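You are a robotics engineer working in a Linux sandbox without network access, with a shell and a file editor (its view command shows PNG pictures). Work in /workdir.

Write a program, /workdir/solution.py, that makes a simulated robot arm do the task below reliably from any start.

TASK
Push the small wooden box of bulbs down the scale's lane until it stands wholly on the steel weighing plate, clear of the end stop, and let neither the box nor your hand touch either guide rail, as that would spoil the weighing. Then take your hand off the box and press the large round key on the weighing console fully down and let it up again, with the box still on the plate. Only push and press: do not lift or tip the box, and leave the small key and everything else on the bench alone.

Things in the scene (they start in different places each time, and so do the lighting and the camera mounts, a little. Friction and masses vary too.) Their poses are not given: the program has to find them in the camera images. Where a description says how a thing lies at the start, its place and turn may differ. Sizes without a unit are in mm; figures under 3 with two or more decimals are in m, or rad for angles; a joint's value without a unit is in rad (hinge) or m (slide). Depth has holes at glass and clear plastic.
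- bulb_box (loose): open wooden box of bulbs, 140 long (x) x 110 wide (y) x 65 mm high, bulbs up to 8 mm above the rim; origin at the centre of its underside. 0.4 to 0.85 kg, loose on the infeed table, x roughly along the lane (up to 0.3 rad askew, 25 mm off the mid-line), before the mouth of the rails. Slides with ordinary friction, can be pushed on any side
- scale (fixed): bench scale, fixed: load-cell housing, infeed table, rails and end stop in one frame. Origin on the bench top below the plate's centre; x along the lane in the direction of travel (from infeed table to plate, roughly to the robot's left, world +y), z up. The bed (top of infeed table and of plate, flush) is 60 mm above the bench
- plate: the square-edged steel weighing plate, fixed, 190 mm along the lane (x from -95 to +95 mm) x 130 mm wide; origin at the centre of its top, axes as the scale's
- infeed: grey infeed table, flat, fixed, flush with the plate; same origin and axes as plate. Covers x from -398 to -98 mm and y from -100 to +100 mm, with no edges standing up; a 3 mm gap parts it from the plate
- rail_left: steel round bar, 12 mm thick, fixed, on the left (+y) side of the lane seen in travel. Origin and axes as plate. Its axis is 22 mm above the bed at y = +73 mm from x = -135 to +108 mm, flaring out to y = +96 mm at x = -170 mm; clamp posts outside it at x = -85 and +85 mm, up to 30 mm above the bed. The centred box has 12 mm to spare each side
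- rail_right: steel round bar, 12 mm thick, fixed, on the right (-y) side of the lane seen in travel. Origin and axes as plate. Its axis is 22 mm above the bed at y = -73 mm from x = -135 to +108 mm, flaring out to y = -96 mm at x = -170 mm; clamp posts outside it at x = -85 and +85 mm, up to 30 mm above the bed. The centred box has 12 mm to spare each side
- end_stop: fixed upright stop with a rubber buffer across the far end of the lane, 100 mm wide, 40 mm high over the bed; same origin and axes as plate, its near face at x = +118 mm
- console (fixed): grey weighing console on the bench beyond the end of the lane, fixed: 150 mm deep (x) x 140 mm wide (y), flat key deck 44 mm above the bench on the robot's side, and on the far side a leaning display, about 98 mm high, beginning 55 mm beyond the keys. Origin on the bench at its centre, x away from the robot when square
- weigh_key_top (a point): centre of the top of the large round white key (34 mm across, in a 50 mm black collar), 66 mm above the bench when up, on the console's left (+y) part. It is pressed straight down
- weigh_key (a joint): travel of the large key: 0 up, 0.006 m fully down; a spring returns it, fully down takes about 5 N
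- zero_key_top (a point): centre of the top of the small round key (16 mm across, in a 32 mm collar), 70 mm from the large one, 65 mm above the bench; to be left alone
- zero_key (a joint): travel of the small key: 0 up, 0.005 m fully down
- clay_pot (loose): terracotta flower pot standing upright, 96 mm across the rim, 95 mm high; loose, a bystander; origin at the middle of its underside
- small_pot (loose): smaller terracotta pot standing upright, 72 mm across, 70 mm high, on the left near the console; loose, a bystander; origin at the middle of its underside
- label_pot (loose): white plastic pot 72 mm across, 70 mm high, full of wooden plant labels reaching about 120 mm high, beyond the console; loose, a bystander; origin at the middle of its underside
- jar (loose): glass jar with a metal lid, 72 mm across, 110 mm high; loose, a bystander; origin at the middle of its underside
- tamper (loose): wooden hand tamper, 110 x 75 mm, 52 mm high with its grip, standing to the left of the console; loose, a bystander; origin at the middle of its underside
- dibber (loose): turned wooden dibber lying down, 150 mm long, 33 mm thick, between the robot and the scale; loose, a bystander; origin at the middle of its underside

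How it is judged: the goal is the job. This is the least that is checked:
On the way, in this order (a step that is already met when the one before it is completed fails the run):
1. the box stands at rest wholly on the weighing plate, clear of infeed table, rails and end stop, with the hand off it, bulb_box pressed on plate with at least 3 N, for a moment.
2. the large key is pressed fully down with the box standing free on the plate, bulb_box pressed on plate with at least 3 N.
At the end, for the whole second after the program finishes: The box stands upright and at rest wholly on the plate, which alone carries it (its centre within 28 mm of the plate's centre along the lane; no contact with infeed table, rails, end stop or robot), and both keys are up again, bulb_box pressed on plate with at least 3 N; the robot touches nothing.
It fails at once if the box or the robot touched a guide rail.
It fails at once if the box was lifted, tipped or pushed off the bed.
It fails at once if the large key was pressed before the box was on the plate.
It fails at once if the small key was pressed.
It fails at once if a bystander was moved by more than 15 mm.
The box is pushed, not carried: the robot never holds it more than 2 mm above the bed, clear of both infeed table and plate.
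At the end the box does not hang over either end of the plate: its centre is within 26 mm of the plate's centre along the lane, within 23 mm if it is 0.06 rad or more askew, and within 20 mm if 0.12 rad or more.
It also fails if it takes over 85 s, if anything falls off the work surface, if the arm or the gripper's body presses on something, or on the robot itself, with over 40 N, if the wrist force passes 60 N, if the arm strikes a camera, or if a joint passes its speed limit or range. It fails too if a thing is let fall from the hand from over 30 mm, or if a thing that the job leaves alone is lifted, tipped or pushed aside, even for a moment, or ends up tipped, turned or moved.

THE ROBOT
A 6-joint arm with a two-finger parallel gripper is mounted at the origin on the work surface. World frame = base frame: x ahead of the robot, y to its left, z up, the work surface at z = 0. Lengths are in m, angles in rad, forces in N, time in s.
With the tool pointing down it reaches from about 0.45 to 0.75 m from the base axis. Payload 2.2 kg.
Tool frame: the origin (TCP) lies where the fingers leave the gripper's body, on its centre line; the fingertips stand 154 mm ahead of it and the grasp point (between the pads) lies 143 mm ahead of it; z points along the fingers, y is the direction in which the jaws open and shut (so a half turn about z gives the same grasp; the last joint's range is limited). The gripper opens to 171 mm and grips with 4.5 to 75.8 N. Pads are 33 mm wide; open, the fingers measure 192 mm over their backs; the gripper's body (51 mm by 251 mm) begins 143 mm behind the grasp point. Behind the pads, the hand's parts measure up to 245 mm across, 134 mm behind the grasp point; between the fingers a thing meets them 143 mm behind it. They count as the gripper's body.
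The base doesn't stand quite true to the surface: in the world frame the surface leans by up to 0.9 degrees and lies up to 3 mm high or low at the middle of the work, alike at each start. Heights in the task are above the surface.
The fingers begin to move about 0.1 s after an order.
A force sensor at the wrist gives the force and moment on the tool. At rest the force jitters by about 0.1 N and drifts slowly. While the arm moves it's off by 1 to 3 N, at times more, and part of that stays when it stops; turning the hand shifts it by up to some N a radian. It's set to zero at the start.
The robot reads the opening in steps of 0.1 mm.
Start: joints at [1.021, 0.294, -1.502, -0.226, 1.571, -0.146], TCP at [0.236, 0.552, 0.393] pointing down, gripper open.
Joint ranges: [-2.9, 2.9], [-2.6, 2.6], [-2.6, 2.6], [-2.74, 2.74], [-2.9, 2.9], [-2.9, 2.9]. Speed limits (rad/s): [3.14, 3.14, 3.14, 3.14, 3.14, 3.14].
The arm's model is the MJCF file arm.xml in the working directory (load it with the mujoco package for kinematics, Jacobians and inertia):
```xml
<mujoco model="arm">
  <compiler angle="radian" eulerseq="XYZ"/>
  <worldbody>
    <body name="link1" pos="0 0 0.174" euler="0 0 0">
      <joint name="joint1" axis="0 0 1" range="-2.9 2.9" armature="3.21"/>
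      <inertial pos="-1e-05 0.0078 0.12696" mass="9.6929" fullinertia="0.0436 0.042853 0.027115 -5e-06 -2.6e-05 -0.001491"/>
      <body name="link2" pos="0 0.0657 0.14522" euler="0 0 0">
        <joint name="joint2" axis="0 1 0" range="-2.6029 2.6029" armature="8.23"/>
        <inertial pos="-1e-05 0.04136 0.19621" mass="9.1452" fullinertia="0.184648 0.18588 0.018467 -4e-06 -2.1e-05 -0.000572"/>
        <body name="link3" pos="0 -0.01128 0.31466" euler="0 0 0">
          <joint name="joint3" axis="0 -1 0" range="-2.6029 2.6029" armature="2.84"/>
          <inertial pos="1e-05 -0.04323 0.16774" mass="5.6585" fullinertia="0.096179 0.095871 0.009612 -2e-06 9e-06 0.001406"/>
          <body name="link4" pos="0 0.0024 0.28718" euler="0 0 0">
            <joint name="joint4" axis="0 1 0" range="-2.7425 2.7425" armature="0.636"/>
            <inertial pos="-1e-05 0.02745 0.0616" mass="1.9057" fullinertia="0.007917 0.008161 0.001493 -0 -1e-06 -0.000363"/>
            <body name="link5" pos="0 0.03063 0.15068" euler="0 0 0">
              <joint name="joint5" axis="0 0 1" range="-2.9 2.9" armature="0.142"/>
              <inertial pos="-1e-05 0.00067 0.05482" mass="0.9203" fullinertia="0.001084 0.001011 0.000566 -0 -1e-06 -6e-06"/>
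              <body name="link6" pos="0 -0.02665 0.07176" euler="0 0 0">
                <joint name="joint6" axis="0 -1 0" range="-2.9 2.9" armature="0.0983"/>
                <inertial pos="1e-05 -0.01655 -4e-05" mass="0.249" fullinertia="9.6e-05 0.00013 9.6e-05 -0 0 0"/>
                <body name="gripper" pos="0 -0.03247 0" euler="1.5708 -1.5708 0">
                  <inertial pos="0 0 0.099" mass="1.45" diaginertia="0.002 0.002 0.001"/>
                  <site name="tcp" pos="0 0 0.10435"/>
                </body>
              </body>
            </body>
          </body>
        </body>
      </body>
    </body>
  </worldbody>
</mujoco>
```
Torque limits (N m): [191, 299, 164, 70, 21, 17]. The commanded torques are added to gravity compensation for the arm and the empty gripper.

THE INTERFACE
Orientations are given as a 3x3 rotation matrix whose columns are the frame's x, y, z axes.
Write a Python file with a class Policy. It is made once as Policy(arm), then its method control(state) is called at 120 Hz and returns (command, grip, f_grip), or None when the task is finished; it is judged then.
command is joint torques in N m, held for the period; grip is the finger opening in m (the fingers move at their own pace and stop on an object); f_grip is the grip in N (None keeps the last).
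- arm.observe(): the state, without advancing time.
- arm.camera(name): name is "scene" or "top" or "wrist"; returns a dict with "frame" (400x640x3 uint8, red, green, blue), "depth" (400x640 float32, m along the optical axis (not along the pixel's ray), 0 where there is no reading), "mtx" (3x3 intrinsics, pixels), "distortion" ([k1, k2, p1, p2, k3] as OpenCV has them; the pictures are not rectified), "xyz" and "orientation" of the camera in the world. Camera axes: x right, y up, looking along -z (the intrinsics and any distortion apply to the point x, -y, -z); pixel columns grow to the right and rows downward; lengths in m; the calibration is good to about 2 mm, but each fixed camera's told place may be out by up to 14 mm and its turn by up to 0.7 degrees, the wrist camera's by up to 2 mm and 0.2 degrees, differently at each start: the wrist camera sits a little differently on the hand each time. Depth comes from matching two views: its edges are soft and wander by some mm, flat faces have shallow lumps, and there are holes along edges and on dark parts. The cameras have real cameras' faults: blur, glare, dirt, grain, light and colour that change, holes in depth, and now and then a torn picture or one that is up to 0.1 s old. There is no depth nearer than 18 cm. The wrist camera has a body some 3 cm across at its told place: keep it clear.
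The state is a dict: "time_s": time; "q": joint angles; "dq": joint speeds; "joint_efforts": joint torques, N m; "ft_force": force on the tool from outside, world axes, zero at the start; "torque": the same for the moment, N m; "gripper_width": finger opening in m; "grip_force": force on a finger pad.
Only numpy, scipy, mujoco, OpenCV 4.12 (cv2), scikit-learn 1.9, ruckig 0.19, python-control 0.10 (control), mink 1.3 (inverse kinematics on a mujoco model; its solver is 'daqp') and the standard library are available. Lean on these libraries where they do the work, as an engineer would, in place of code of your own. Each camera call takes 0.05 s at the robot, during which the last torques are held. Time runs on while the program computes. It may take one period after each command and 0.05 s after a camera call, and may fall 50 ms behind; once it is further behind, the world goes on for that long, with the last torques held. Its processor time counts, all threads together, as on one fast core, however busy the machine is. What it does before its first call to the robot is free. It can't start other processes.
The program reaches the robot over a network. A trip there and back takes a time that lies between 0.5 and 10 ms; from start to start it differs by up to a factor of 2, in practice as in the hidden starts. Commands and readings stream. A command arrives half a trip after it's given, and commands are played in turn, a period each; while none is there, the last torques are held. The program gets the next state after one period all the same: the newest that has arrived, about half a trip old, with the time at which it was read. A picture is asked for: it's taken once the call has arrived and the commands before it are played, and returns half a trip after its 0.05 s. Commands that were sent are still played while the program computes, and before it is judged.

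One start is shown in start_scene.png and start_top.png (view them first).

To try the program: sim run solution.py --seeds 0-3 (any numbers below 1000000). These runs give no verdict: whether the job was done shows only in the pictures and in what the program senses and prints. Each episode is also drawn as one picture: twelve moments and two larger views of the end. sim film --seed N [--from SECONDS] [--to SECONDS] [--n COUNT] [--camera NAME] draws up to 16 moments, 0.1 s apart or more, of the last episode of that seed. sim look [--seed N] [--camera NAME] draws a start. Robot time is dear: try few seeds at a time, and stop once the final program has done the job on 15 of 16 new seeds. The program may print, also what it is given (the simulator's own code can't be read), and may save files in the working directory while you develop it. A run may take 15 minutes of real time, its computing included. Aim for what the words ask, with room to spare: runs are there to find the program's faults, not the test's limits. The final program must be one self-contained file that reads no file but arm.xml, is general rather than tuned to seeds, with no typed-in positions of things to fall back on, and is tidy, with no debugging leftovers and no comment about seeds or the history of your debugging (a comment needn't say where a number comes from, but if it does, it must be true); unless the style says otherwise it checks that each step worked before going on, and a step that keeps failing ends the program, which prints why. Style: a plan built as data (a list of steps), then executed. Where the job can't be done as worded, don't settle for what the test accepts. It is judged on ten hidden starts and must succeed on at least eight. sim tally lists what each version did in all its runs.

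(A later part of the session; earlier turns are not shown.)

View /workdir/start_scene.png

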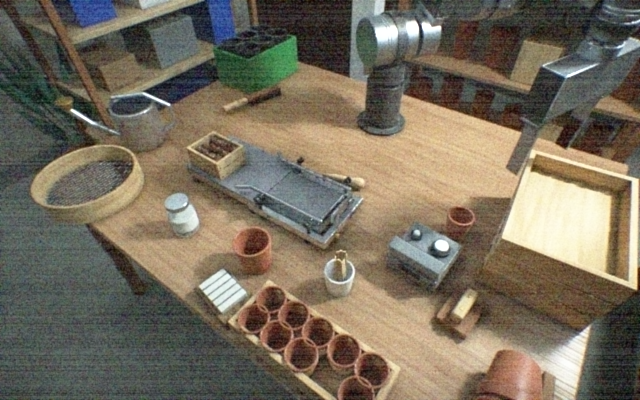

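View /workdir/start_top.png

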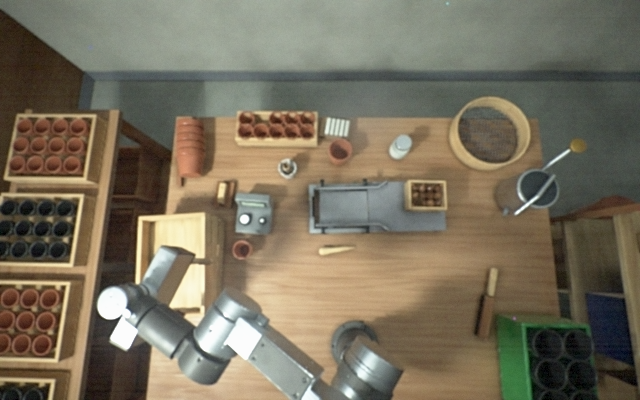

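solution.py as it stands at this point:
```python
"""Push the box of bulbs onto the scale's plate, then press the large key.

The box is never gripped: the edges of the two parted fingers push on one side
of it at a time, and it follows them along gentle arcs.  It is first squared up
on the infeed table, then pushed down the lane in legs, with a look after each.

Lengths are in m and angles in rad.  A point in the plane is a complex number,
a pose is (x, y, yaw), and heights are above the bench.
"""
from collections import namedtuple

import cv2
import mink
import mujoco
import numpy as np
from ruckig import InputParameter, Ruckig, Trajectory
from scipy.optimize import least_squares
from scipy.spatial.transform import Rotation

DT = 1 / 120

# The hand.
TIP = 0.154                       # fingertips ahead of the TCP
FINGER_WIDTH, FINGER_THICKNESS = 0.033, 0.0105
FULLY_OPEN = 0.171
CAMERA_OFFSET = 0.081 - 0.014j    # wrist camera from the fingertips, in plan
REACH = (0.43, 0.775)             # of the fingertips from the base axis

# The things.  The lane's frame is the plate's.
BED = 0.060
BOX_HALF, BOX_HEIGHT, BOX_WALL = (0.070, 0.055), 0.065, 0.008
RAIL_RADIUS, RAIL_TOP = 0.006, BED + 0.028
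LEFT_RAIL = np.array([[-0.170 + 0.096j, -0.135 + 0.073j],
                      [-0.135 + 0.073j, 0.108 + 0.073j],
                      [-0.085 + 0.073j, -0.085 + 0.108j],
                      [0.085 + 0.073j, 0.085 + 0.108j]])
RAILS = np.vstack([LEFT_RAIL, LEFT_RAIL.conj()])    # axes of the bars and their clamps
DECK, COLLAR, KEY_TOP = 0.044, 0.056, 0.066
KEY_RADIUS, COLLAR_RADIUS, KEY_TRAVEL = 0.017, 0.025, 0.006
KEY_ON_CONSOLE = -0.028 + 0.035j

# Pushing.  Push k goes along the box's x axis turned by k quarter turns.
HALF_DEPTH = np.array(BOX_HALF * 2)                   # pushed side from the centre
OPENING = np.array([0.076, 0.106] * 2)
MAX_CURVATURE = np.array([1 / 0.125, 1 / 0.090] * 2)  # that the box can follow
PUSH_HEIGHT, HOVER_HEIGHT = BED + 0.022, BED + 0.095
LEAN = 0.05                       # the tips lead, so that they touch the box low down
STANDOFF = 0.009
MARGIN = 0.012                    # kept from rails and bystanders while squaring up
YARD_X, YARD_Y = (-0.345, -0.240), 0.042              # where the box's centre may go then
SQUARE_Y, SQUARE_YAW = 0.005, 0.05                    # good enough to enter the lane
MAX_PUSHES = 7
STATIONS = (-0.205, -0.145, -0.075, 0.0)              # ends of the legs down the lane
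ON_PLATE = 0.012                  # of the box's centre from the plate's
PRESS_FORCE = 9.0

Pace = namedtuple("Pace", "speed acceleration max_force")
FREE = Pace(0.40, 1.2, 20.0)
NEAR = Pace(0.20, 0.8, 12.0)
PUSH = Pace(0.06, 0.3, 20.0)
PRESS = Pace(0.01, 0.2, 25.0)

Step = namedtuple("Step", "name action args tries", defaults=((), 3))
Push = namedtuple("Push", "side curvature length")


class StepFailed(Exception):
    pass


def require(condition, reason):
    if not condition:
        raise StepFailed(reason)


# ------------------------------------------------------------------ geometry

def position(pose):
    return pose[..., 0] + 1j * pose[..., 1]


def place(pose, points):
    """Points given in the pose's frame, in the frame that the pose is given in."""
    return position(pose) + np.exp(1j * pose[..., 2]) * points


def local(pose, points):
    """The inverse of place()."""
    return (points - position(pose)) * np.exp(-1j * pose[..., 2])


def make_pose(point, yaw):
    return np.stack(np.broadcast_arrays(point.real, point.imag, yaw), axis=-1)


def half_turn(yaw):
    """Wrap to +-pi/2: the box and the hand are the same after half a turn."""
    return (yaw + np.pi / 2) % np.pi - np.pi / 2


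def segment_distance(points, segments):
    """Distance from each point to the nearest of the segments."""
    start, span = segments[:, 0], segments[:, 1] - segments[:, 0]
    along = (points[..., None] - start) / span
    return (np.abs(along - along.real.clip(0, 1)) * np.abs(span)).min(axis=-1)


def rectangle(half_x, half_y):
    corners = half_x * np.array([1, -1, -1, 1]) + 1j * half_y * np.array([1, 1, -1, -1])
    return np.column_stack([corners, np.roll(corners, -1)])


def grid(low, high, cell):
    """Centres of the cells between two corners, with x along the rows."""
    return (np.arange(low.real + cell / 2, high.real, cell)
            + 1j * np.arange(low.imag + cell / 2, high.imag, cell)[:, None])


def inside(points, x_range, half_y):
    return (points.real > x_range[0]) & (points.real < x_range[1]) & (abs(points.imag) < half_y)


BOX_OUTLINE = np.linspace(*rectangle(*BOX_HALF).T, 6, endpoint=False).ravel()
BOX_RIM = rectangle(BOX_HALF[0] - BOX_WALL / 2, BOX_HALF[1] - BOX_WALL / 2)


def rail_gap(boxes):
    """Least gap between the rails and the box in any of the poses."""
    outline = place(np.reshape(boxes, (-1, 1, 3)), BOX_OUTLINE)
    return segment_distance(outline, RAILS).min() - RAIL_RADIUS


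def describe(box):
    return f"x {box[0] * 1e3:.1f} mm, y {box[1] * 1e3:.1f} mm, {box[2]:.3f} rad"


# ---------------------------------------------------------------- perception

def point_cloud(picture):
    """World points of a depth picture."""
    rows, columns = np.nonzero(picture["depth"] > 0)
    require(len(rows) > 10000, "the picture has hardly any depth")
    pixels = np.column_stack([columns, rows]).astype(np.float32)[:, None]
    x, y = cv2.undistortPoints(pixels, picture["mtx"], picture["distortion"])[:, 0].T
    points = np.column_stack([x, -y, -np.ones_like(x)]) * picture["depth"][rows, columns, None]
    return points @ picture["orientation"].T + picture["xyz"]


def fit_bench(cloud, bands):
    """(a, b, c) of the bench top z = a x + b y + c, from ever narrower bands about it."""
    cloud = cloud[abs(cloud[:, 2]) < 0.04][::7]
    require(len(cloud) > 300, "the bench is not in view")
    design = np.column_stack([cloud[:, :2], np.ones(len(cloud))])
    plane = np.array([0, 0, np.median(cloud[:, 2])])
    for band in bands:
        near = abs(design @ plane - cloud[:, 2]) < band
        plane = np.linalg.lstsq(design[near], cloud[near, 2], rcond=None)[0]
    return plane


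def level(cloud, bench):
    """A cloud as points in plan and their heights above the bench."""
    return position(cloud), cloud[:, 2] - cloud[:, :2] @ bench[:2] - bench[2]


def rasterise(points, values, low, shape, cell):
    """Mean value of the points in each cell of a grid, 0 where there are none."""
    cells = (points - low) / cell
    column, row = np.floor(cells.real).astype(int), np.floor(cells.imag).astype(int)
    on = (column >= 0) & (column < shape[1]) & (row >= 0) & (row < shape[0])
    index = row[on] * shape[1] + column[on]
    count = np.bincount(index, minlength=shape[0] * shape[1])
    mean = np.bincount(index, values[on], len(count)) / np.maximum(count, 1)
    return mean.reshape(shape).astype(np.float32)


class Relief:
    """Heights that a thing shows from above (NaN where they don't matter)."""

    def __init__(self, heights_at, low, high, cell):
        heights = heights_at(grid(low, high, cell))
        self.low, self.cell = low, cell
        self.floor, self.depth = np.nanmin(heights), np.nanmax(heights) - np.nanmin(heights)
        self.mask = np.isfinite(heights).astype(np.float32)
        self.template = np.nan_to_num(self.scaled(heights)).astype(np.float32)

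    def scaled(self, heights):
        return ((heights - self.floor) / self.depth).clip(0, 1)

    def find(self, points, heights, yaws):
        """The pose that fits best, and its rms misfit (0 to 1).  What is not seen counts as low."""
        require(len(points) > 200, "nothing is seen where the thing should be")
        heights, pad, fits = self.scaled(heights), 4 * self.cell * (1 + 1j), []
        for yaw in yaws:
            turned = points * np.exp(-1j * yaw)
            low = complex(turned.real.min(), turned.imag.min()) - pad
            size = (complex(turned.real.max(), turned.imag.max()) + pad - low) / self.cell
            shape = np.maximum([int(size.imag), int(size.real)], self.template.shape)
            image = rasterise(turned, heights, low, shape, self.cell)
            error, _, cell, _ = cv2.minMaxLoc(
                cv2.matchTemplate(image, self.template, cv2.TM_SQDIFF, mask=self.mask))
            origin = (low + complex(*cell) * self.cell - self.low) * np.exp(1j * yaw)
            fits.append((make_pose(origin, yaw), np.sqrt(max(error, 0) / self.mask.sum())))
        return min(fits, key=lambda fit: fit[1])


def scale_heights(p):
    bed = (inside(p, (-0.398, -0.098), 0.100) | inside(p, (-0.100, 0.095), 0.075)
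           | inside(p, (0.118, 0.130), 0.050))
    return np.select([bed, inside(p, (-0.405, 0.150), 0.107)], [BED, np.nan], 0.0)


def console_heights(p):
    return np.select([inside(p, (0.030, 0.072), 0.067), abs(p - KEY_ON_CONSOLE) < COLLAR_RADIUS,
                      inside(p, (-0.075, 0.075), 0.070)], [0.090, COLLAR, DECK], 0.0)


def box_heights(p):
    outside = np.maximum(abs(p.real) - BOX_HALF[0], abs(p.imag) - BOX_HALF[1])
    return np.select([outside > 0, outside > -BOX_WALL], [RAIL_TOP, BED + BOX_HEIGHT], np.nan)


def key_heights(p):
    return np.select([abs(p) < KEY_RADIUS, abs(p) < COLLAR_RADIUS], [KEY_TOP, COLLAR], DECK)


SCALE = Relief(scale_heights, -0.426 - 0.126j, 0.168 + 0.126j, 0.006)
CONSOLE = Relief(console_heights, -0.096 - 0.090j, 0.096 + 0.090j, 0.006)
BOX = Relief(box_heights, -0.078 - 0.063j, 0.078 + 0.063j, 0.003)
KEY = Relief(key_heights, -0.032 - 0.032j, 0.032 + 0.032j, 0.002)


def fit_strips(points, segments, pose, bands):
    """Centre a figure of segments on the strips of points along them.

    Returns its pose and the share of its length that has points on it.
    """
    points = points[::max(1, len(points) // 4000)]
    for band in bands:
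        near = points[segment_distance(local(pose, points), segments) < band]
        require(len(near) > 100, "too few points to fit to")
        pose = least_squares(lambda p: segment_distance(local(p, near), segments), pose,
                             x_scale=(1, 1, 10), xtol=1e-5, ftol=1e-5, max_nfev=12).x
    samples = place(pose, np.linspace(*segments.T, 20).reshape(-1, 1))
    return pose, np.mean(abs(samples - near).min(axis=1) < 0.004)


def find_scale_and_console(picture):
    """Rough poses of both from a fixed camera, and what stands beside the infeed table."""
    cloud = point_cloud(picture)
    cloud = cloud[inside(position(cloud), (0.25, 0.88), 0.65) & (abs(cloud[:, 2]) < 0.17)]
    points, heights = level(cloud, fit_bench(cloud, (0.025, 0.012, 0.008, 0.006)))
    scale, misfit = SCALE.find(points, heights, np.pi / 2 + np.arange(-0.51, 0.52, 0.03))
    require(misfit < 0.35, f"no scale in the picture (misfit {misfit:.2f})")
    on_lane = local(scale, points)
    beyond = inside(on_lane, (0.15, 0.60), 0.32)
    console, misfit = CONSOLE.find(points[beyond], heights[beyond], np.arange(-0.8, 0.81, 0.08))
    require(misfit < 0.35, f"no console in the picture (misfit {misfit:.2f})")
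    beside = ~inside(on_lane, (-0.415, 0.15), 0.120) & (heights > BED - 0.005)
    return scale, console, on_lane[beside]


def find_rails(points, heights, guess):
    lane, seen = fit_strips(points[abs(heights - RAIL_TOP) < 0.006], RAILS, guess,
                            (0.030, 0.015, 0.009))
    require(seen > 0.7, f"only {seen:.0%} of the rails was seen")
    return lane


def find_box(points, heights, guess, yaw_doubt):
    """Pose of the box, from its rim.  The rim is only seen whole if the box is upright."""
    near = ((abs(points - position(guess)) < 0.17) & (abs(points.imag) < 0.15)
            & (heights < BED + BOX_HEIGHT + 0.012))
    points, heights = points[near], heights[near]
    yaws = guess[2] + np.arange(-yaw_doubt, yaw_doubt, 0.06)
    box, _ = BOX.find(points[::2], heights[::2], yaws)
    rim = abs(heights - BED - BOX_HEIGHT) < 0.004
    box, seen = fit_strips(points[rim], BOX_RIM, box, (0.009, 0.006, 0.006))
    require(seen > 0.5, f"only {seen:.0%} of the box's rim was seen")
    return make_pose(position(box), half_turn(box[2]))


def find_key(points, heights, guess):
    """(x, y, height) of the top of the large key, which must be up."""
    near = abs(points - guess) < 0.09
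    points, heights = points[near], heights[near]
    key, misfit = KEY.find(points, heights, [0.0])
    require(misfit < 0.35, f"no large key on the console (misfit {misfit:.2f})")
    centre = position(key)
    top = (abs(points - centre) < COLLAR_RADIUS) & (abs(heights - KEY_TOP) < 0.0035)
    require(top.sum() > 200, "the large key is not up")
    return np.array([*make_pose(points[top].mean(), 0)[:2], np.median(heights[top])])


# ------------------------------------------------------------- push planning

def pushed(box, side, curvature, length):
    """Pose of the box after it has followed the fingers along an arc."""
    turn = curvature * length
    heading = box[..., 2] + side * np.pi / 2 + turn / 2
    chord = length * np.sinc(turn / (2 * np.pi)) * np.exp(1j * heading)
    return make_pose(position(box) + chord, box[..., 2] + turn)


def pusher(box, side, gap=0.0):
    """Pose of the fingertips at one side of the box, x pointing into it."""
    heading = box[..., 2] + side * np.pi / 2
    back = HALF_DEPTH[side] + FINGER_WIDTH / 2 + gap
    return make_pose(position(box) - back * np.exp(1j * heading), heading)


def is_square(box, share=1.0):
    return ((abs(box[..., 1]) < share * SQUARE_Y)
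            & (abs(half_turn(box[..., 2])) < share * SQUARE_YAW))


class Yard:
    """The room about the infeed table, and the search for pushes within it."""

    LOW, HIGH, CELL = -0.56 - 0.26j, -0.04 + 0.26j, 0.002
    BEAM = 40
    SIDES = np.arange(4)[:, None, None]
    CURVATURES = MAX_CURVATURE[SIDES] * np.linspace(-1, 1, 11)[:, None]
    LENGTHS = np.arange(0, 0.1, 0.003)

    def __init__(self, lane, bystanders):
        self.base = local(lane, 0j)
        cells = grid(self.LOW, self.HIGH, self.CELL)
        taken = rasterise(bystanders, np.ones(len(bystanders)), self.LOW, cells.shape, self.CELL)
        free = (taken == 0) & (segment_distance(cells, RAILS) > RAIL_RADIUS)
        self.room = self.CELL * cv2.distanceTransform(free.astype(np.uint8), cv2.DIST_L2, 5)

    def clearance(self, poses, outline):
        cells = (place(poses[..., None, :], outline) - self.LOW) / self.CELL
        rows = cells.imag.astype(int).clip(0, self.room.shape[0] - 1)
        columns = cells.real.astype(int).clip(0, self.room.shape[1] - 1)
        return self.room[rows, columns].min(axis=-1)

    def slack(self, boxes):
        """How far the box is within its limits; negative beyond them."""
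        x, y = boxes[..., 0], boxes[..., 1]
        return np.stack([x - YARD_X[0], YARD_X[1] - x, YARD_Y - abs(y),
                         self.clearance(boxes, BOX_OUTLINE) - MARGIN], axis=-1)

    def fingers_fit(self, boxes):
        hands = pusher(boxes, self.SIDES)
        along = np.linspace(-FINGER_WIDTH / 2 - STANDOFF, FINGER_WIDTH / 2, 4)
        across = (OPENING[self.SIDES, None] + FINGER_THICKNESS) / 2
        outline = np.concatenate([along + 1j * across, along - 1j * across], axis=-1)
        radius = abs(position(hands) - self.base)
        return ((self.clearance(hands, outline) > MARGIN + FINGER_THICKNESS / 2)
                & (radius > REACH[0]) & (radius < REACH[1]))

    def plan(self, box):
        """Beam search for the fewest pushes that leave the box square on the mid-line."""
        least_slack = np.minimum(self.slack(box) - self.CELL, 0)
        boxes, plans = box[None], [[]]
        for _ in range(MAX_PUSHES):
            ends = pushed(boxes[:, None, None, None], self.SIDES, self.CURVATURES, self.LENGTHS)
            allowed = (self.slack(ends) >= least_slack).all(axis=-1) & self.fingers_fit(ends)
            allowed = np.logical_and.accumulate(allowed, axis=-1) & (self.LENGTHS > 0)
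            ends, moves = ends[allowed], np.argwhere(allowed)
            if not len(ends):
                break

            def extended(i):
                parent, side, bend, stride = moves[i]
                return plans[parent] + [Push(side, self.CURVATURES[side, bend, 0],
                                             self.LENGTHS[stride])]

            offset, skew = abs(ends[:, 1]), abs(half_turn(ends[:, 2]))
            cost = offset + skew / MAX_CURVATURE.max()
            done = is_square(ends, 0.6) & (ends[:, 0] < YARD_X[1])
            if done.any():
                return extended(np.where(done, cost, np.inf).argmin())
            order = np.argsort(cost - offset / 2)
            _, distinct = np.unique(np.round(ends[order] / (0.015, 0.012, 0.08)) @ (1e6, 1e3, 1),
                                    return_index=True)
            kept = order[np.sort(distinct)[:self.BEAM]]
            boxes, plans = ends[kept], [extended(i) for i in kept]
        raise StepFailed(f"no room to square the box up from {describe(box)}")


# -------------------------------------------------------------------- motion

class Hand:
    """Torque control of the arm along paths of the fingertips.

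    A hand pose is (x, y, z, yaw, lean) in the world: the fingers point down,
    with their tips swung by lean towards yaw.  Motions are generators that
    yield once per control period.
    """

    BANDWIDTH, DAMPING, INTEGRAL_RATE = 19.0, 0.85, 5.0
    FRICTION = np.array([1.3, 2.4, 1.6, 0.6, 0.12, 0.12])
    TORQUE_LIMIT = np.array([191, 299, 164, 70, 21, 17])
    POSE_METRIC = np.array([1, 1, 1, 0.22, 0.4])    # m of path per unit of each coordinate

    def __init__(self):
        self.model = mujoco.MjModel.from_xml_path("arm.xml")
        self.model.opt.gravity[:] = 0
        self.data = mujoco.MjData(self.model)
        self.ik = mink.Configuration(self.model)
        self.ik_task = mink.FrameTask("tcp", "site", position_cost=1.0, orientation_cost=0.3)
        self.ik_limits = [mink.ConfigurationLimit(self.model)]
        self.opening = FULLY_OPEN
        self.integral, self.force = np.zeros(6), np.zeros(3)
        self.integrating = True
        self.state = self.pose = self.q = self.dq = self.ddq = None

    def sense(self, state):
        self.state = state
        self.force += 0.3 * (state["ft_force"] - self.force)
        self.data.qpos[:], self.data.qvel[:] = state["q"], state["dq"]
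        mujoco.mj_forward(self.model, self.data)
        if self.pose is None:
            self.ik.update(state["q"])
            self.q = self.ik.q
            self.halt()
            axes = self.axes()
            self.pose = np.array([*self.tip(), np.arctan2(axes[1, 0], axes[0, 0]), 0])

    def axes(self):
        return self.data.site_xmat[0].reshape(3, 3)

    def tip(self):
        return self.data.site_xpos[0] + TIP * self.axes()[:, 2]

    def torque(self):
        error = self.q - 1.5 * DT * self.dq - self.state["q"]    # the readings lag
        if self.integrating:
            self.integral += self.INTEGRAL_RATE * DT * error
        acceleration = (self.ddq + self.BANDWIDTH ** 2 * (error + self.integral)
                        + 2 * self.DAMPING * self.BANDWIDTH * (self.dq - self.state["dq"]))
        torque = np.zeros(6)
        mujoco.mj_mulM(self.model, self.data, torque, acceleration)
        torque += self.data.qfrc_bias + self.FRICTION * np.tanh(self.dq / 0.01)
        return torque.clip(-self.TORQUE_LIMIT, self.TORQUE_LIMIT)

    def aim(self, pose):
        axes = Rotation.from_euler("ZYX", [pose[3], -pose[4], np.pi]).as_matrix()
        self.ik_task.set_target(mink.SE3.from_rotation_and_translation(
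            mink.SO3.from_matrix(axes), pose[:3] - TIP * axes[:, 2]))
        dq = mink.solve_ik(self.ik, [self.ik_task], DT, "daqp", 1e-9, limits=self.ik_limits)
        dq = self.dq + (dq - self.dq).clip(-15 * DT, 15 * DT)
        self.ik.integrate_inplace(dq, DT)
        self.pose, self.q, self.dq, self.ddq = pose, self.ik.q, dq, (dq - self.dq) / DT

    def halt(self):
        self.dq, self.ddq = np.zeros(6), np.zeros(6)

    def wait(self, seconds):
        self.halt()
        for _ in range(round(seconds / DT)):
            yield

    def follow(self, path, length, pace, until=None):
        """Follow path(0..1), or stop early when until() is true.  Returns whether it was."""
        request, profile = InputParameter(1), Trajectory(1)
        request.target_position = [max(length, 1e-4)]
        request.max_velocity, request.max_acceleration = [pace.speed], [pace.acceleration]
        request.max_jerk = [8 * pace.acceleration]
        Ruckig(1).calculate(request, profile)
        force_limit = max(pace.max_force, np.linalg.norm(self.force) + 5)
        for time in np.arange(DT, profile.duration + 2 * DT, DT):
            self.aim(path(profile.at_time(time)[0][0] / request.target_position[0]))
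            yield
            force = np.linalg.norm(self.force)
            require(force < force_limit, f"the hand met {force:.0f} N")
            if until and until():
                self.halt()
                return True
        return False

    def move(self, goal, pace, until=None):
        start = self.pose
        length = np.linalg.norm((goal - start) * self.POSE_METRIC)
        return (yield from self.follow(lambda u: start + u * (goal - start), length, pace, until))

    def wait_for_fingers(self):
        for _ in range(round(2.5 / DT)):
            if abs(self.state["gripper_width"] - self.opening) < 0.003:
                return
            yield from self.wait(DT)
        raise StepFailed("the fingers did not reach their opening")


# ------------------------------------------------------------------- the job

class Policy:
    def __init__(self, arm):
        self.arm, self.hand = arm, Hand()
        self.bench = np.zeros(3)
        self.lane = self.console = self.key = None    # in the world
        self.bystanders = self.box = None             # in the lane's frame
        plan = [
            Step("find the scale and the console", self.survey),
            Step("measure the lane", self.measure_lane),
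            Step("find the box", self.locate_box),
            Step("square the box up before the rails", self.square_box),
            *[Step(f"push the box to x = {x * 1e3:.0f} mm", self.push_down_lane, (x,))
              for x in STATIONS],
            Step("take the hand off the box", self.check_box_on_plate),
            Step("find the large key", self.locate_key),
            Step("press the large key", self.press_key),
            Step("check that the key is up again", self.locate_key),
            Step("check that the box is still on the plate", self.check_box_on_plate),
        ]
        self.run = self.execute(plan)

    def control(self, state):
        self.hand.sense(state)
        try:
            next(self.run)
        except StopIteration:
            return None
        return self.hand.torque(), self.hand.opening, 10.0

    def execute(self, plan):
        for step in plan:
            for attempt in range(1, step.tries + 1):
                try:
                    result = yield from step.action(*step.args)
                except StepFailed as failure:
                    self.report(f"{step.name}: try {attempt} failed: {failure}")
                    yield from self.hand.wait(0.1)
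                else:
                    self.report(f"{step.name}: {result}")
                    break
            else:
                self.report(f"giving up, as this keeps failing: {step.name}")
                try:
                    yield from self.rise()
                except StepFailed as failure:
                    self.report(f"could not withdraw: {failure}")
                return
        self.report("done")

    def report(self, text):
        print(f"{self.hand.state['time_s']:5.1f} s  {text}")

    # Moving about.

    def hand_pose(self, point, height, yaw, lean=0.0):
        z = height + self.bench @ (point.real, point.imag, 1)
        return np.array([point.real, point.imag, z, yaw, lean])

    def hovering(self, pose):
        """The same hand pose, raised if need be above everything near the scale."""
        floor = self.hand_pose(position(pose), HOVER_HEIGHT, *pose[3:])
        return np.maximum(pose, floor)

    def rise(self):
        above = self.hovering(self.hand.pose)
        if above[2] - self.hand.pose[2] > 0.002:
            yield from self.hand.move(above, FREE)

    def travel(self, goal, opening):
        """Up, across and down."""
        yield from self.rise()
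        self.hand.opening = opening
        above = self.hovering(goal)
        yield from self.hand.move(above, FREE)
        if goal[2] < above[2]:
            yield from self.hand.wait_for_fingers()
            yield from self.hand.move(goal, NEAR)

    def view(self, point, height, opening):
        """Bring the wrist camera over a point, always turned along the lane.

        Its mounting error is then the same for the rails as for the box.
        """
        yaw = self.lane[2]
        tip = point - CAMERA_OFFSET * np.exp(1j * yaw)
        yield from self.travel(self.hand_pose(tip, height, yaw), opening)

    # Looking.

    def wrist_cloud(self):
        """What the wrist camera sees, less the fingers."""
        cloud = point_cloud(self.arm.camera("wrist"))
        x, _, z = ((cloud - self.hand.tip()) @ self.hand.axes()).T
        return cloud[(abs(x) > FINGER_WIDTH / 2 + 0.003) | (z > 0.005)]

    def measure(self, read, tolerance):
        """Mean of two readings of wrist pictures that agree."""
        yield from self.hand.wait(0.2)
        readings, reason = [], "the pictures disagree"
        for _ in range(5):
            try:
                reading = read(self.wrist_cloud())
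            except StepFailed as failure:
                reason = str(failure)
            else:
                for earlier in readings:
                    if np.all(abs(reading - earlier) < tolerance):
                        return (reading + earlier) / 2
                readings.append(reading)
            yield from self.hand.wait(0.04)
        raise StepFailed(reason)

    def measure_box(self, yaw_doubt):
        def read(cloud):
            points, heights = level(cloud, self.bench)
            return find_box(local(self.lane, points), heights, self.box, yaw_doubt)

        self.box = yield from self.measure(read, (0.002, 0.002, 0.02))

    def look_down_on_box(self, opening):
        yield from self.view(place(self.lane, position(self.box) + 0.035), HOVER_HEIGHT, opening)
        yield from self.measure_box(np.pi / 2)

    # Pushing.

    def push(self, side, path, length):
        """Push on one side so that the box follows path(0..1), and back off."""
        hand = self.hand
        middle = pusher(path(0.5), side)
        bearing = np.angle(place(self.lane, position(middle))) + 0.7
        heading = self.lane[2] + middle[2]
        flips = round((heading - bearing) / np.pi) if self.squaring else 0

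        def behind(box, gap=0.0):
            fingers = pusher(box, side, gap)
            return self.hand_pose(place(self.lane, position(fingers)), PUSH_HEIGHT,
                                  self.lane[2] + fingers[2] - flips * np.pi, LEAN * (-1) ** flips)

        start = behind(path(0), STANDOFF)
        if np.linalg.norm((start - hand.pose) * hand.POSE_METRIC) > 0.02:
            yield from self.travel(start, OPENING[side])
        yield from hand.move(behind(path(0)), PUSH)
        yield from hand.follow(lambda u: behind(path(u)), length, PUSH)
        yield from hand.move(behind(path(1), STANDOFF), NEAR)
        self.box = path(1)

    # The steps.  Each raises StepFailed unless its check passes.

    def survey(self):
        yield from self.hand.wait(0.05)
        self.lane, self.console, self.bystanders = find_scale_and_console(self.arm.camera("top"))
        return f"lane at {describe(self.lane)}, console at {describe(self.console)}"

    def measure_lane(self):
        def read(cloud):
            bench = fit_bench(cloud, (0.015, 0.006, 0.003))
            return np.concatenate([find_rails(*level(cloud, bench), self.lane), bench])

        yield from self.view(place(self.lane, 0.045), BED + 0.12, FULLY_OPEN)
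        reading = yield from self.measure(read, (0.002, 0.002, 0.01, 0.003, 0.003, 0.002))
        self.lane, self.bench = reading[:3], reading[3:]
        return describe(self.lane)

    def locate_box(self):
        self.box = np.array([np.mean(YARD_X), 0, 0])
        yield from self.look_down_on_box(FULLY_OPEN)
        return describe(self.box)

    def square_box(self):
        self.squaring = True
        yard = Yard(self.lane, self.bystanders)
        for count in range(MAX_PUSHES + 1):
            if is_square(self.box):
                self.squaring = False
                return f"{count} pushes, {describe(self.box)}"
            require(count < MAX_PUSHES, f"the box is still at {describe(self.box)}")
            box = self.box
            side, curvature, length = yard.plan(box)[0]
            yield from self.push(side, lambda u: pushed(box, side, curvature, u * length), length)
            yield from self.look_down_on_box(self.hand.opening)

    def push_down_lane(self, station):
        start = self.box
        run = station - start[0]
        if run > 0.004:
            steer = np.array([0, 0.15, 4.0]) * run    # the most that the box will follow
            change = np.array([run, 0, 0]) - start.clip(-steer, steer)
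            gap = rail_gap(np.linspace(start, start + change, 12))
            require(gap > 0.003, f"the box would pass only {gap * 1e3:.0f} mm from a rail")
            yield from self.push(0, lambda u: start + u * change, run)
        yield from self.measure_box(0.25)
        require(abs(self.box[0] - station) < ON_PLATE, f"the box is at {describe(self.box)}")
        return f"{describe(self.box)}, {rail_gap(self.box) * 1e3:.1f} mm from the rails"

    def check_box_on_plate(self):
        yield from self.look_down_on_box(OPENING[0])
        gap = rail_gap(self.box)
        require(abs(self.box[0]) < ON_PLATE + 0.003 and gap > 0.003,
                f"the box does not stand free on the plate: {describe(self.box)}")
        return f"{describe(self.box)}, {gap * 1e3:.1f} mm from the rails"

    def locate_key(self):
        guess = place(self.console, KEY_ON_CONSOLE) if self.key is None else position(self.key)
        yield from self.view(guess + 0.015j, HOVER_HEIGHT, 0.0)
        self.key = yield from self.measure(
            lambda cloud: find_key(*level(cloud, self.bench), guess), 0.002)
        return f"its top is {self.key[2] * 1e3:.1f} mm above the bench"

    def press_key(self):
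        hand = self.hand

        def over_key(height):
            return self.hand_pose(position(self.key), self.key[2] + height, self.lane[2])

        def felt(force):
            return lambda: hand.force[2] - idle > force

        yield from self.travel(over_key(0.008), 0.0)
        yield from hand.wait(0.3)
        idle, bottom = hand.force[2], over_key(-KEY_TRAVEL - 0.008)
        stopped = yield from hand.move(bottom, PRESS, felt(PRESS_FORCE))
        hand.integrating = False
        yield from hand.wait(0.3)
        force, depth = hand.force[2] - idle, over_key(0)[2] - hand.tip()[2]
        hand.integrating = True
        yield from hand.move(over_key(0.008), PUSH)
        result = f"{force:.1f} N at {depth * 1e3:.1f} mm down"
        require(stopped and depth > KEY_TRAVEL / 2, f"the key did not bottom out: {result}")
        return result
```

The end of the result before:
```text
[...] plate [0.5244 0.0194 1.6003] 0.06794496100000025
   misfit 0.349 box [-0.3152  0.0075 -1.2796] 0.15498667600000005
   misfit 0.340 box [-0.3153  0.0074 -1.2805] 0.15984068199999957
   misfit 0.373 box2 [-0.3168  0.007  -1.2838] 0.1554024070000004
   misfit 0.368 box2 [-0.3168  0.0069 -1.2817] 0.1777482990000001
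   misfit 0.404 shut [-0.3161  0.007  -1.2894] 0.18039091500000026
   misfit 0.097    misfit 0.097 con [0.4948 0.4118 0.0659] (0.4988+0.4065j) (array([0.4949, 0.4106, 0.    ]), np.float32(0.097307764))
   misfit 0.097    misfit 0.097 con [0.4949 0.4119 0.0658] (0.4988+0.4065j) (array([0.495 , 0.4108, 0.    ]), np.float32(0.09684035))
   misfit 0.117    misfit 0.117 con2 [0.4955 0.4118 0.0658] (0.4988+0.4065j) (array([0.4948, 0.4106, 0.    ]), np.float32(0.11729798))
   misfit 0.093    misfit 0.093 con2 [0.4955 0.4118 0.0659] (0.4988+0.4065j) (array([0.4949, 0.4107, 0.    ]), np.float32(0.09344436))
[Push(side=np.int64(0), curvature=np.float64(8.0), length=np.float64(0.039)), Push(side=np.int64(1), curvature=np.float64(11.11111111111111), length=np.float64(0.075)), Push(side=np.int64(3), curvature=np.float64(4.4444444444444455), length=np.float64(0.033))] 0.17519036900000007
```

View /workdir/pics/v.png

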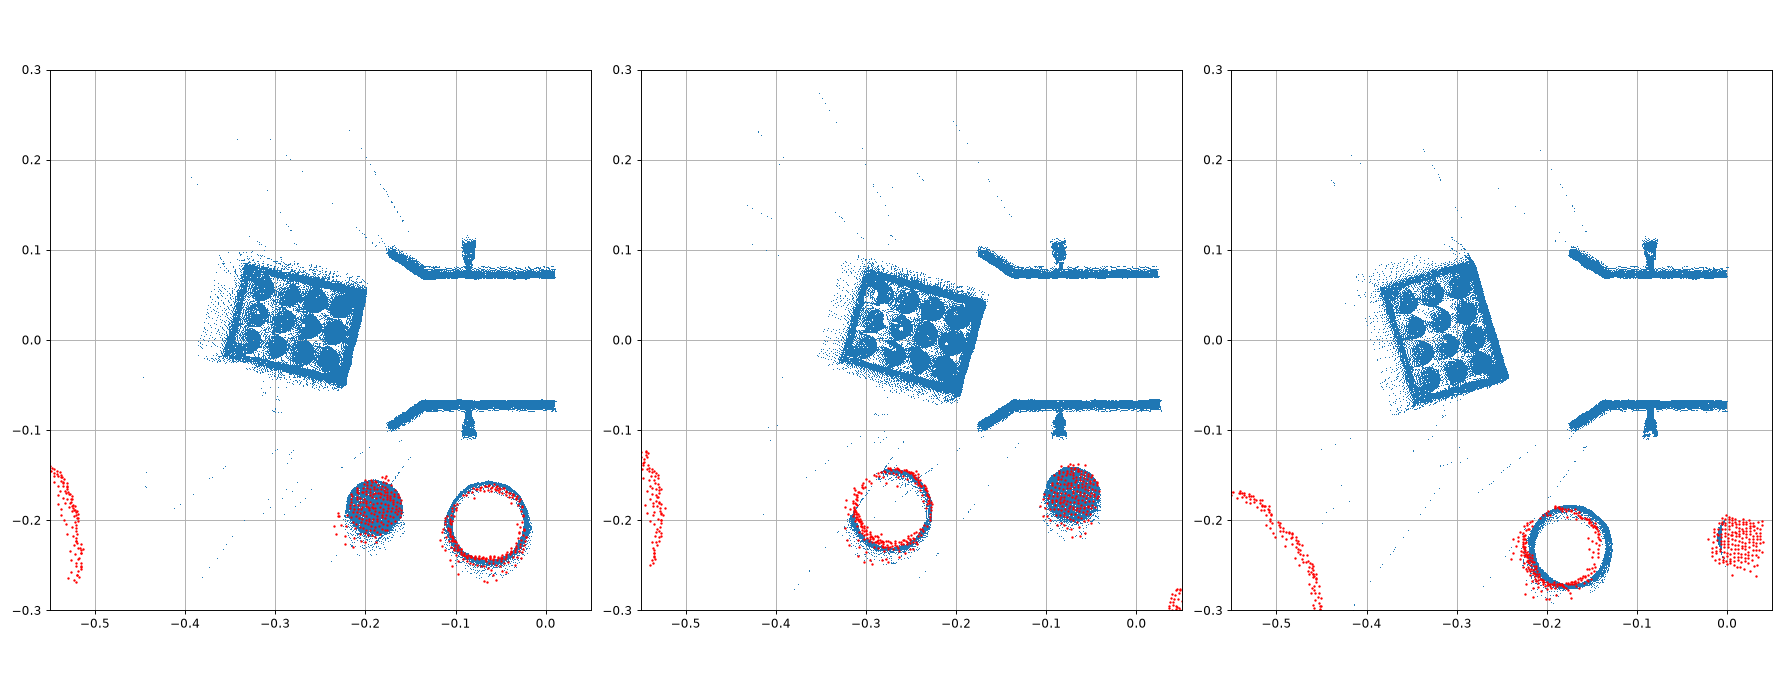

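```bash
cd /workdir; python - <<'E'
s=open('solution.py').read()
s=s.replace('''    outside = np.maximum(abs(p.real) - BOX_HALF[0], abs(p.imag) - BOX_HALF[1])
    return np.select([outside > 0, outside > -BOX_WALL], [RAIL_TOP, BED + BOX_HEIGHT], np.nan)
''','''    return np.select([outside_box(p) > 0, outside_box(p) > -BOX_WALL],
                     [RAIL_TOP, BED + BOX_HEIGHT], BED + 0.8 * BOX_HEIGHT)
''')
s=s.replace('''def rail_gap(''','''def outside_box(points):
    """How far points in the box's frame are beyond its sides."""
    return np.maximum(abs(points.real) - BOX_HALF[0], abs(points.imag) - BOX_HALF[1])


def rail_gap(''')
s=s.replace("-0.078 - 0.063j, 0.078 + 0.063j, 0.003","-0.094 - 0.079j, 0.094 + 0.079j, 0.004")
s=s.replace('''rim was seen")
''','''rim was seen")
    stray = np.mean(outside_box(local(box, points[rim])) > 0.004)
    require(stray < 0.03, f"{stray:.0%} of the box lies outside the fitted outline")
''')
s=s.replace('misfit < 0.35, f"no scale','misfit < 0.45, f"no scale')
s=s.replace('''        taken = rasterise(bystanders, np.ones(len(bystanders)), self.LOW, cells.shape, self.CELL)
        free = (taken == 0) & (segment_distance(cells, RAILS) > RAIL_RADIUS)
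        self.room = self.CELL * cv2.distanceTransform(free.astype(np.uint8), cv2.DIST_L2, 5)
''','''        taken = rasterise(bystanders, np.ones(len(bystanders)), self.LOW, cells.shape, self.CELL)
        to_taken = self.CELL * cv2.distanceTransform((taken == 0).astype(np.uint8), cv2.DIST_L2, 5)
        self.room = np.minimum(to_taken - self.BYSTANDER_DOUBT,
                               segment_distance(cells, RAILS) - RAIL_RADIUS)
''')
s=s.replace("    BEAM = 40\n","    BYSTANDER_DOUBT = 0.006\n    BEAM = 40\n")
open('solution.py','w').write(s)
E
OMP_NUM_THREADS=1 python dev/t2.py | grep -E "box|shut"
cat > dev/t3.py <<'E'
import sys;sys.path.insert(0,'.')
from solution import *
import solution,collections,time
rng=np.random.default_rng(0)
for wide in (0,1):
  C=collections.Counter();t=time.process_time()
  for i in range(100):
    lane=np.array([rng.uniform(.51,.57),rng.uniform(0,.1),np.pi/2+rng.uniform(-.2,.2)])
    c=complex(rng.uniform(-.33,-.17),-rng.uniform(.185,.25));by=c+.046*np.exp(1j*np.linspace(0,6.3,60))
    box=np.array([rng.uniform(-.32,-.25),rng.uniform(-.025,.025),rng.uniform(-1,1)*(1.57 if wide else .3)]);b0=box
    Y=Yard(lane,by);n=0
    try:
        while not is_square(box) and n<12:
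            p=Y.plan(box)[0];box=pushed(box,p.side,p.curvature*rng.uniform(.9,1),p.length)+rng.normal(size=3)*[.002,.002,.01];box[2]=half_turn(box[2]);n+=1
    except StepFailed as e: print(e,b0.round(3),lane.round(2),np.round(c,3),n);n=-1
    C[n]+=1
  print(sorted(C.items()),(time.process_time()-t)/100)
E
OMP_NUM_THREADS=1 python dev/t3.py
```

```text
   misfit 0.284 box [-0.2787  0.0173 -0.2303] 0.17739202399999998
   misfit 0.278 box [-0.2786  0.0174 -0.2286] 0.18132165899999997
   misfit 0.354 box2 [-0.2795  0.0188 -0.2304] 0.19443904900000009
   misfit 0.352 box2 [-0.2795  0.0188 -0.2313] 0.18544702999999996
   misfit 0.333 shut [-0.2794  0.0188 -0.2352] 0.17583975800000018
   misfit 0.293 box [-0.2491  0.0087 -0.2795] 0.17495929599999993
   misfit 0.284 box [-0.249   0.0088 -0.2794] 0.16403490499999984
   misfit 0.324 box2 [-0.2483  0.0078 -0.2766] 0.13024952899999986
   misfit 0.331 box2 [-0.2485  0.0077 -0.2761] 0.12954031900000018
   misfit 0.332 shut [-0.2484  0.008  -0.2775] 0.13763996200000017
   misfit 0.249 box [-0.3152  0.0075 -1.2796] 0.1332825170000005
   misfit 0.246 box [-0.3153  0.0074 -1.2805] 0.13688794299999962
   misfit 0.325 box2 [-0.3168  0.007  -1.2838] 0.13472564699999978
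   misfit 0.321 box2 [-0.3168  0.0069 -1.2817] 0.1320500840000003
   misfit 0.324 shut [-0.3161  0.007  -1.2884] 0.1384769300000004
no room to square the box up from x -241.2 mm, y -7.9 mm, 0.007 rad [-0.272 -0.007  0.246] [0.56 0.07 1.51] (-0.225-0.246j) 1
[(-1, 1), (0, 2), (1, 68), (2, 27), (3, 2)] 0.03393856294
[(0, 1), (1, 15), (2, 39), (3, 36), (4, 7), (5, 1), (7, 1)] 0.11924072339
```

```bash
cd /workdir; python - <<'E'
s=open('solution.py').read()
s=s.replace("PUSH_HEIGHT, HOVER_HEIGHT = BED + 0.022, BED + 0.095","PUSH_HEIGHT = RAIL_TOP + 0.011    # the fingertips stay above the rails throughout\nHOVER_HEIGHT = BED + 0.095")
s=s.replace('''        to_taken = self.CELL * cv2.distanceTransform((taken == 0).astype(np.uint8), cv2.DIST_L2, 5)
        self.room = np.minimum(to_taken - self.BYSTANDER_DOUBT,
                               segment_distance(cells, RAILS) - RAIL_RADIUS)

    def clearance(self, poses, outline):
''','''        distance = cv2.distanceTransform((taken == 0).astype(np.uint8), cv2.DIST_L2, 5)
        self.finger_room = distance * self.CELL - self.BYSTANDER_DOUBT
        self.box_room = np.minimum(self.finger_room, segment_distance(cells, RAILS) - RAIL_RADIUS)

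    def clearance(self, room, poses, outline):
''')
s=s.replace("self.room.shape","room.shape").replace("self.room[","room[")
s=s.replace("self.clearance(boxes,","self.clearance(self.box_room, boxes,").replace("self.clearance(hands,","self.clearance(self.finger_room, hands,")
s=s.replace('''        middle = pusher(path(0.5), side)
        bearing = np.angle(place(self.lane, position(middle))) + 0.7
        heading = self.lane[2] + middle[2]
        flips = round((heading - bearing) / np.pi) if self.squaring else 0
''','''        ends = pusher(np.array([path(0), path(1)]), side)
        twist = self.lane[2] + ends[:, 2] - np.angle(place(self.lane, position(ends)))
        flips = int(np.ceil((twist.max() - MAX_TWIST) / np.pi))    # half turns of the hand
''')
s=s.replace("        self.squaring = True\n","").replace("                self.squaring = False\n","")
s=s.replace("\n# The things.","MAX_TWIST = 2.55                  # of the hand from the arm's bearing, within joint 6's range\n\n# The things.",1).replace("axis\n\nMAX_TWIST","axis\nMAX_TWIST")
open('solution.py','w').write(s)
E
OMP_NUM_THREADS=1 python dev/t3.py
cat > dev/mk.sh <<'E'
# solution.py plus logging, for development runs
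(cat solution.py; cat <<'P'

import pickle, time as _t
_P=Policy
class Policy(_P):
    def __init__(s,arm):
        s.log=[];s.pics=[];s.ev=[]
        class A:
            def camera(_,n):
                im=arm.camera(n);s.pics.append((s.hand.state['time_s'],n,im,s.hand.state['q']));return im
        super().__init__(A())
    def push(s,side,path,length):
        print('      push side',side,'len %.0f'%(length*1e3),'from',describe(path(0)),'to',describe(path(1)))
        s.ev.append((s.hand.state['time_s'],side,path(0),path(1)))
        yield from super().push(side,path,length)
    def control(s,st):
        r=super().control(st);h=s.hand
        if r is None:
            fn='data/run_%d.pkl'%(_t.time()*1000);print(fn)
            pickle.dump(dict(log=np.array(s.log),pics=s.pics,ev=s.ev,lane=s.lane,bench=s.bench,key=s.key,by=s.bystanders),open(fn,'wb'))
        else: s.log.append(np.r_[st['time_s'],st['q'],st['dq'],h.q,r[0],st['ft_force'],h.tip(),h.pose,st['gripper_width']])
        return r
P
) > dev/logged.py
E
sh dev/mk.sh; sim run dev/logged.py --seeds 2-3
```

```text
[(0, 2), (1, 81), (2, 17)] 0.02540219312
[(0, 1), (1, 16), (2, 39), (3, 40), (4, 4)] 0.11528768542
seed 2: ran (39.28 s, 1.11 s of it while the program computed)
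  peaks (forces smoothed over 0.04 s; joint_speed as a share of its limit): {'wrist_N': 30.05, 'joint_speed': 0.56}
  printed:
      0.1 s  find the scale and the console: lane at x 550.1 mm, y 72.7 mm, 1.691 rad, console at x 469.2 mm, y 320.4 mm, 0.080 rad
      0.4 s  measure the lane: try 1 failed: the hand met 25 N
      2.8 s  measure the lane: x 542.7 mm, y 70.4 mm, 1.689 rad
      4.5 s  find the box: x -279.2 mm, y 17.5 mm, -0.230 rad
          push side 0 len 15 from x -279.2 mm, y 17.5 mm, -0.230 rad to x -264.5 mm, y 14.8 mm, -0.134 rad
          push side 3 len 15 from x -266.1 mm, y 15.5 mm, -0.131 rad to x -267.0 mm, y 0.5 mm, 0.002 rad
     15.3 s  square the box up before the rails: 2 pushes, x -267.2 mm, y 0.5 mm, 0.004 rad
          push side 0 len 62 from x -267.2 mm, y 0.5 mm, 0.004 rad to x -205.0 mm, y 0.0 mm, 0.000 rad
     19.2 s  push the box to x = -205 mm: x -206.0 mm, y -0.0 mm, -0.003 rad, 11.8 mm from the rails
          push side 0 len 61 from x -206.0 mm, y -0.0 mm, -0.003 rad to x -145.0 mm, y 0.0 mm, 0.000 rad
     21.8 s  push the box to x = -145 mm: x -146.0 mm, y -0.5 mm, -0.001 rad, 11.5 mm from the rails
          push side 0 len 71 from x -146.0 mm, y -0.5 mm, -0.001 rad to x -75.0 mm, y 0.0 mm, 0.000 rad
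     24.5 s  push the box to x = -75 mm: x -76.0 mm, y -0.4 mm, -0.004 rad, 11.3 mm from the rails
          push side 0 len 76 from x -76.0 mm, y -0.4 mm, -0.004 rad to x 0.0 mm, y 0.0 mm, 0.000 rad
     27.3 s  push the box to x = 0 mm: x -1.0 mm, y -0.6 mm, -0.005 rad, 11.1 mm from the rails
     28.9 s  take the hand off the box: x -1.9 mm, y -0.5 mm, 0.002 rad, 11.4 mm from the rails
     30.6 s  find the large key: its top is 65.7 mm above the bench
     34.6 s  press the large key: 13.9 N at 5.0 mm down
     36.2 s  check that the key is up again: its top is 65.7 mm above the bench
     37.8 s  check that the box is still on the plate: x -1.8 mm, y -0.4 mm, 0.002 rad, 11.4 mm from the rails
     37.8 s  done
    data/run_1799216190238.pkl
seed 3: ran (49.37 s, 1.09 s of it while the program computed)
  peaks (forces smoothed over 0.04 s; joint_speed as a share of its limit): {'wrist_N': 32.31, 'joint_speed': 0.61}
  printed:
      0.1 s  find the scale and the console: lane at x 526.2 mm, y 12.8 mm, 1.601 rad, console at x 530.1 mm, y 380.1 mm, 0.240 rad
      0.5 s  measure the lane: try 1 failed: the hand met 23 N
      2.9 s  measure the lane: x 524.2 mm, y 19.2 mm, 1.601 rad
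      4.7 s  find the box: x -315.5 mm, y 7.5 mm, -1.283 rad
          push side 0 len 42 from x -315.5 mm, y 7.5 mm, -1.283 rad to x -302.2 mm, y -32.3 mm, -1.216 rad
          push side 1 len 90 from x -302.2 mm, y -32.2 mm, -1.219 rad to x -245.3 mm, y 32.8 mm, -0.219 rad
          push side 3 len 33 from x -245.4 mm, y 32.0 mm, -0.221 rad to x -249.0 mm, y -0.7 mm, -0.001 rad
     25.2 s  square the box up before the rails: 3 pushes, x -248.9 mm, y -0.3 mm, 0.003 rad
          push side 0 len 44 from x -248.9 mm, y -0.3 mm, 0.003 rad to x -205.0 mm, y 0.0 mm, 0.000 rad
     28.8 s  push the box to x = -205 mm: x -205.0 mm, y 0.2 mm, -0.002 rad, 11.9 mm from the rails
          push side 0 len 60 from x -205.0 mm, y 0.2 mm, -0.002 rad to x -145.0 mm, y 0.0 mm, 0.000 rad
     31.4 s  push the box to x = -145 mm: x -144.6 mm, y -0.6 mm, 0.001 rad, 11.4 mm from the rails
          push side 0 len 70 from x -144.6 mm, y -0.6 mm, 0.001 rad to x -75.0 mm, y 0.0 mm, 0.000 rad
     34.1 s  push the box to x = -75 mm: x -74.7 mm, y -0.5 mm, -0.001 rad, 11.4 mm from the rails
          push side 0 len 75 from x -74.7 mm, y -0.5 mm, -0.001 rad to x 0.0 mm, y 0.0 mm, 0.000 rad
     36.9 s  push the box to x = 0 mm: x 0.3 mm, y -0.6 mm, -0.001 rad, 11.3 mm from the rails
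     38.5 s  take the hand off the box: x -0.5 mm, y -0.5 mm, -0.002 rad, 11.4 mm from the rails
     40.3 s  find the large key: its top is 65.7 mm above the bench
     44.6 s  press the large key: 12.4 N at 6.2 mm down
     46.2 s  check that the key is up again: its top is 65.8 mm above the bench
     47.9 s  check that the box is still on the plate: x -0.5 mm, y -0.5 mm, -0.000 rad, 11.5 mm from the rails
     47.9 s  done
    data/run_1799216198497.pkl
seed 2 drawn, picture: /workdir/pics/film_8_2.png
seed 3 drawn, picture: /workdir/pics/film_8_3.png
2 run
```

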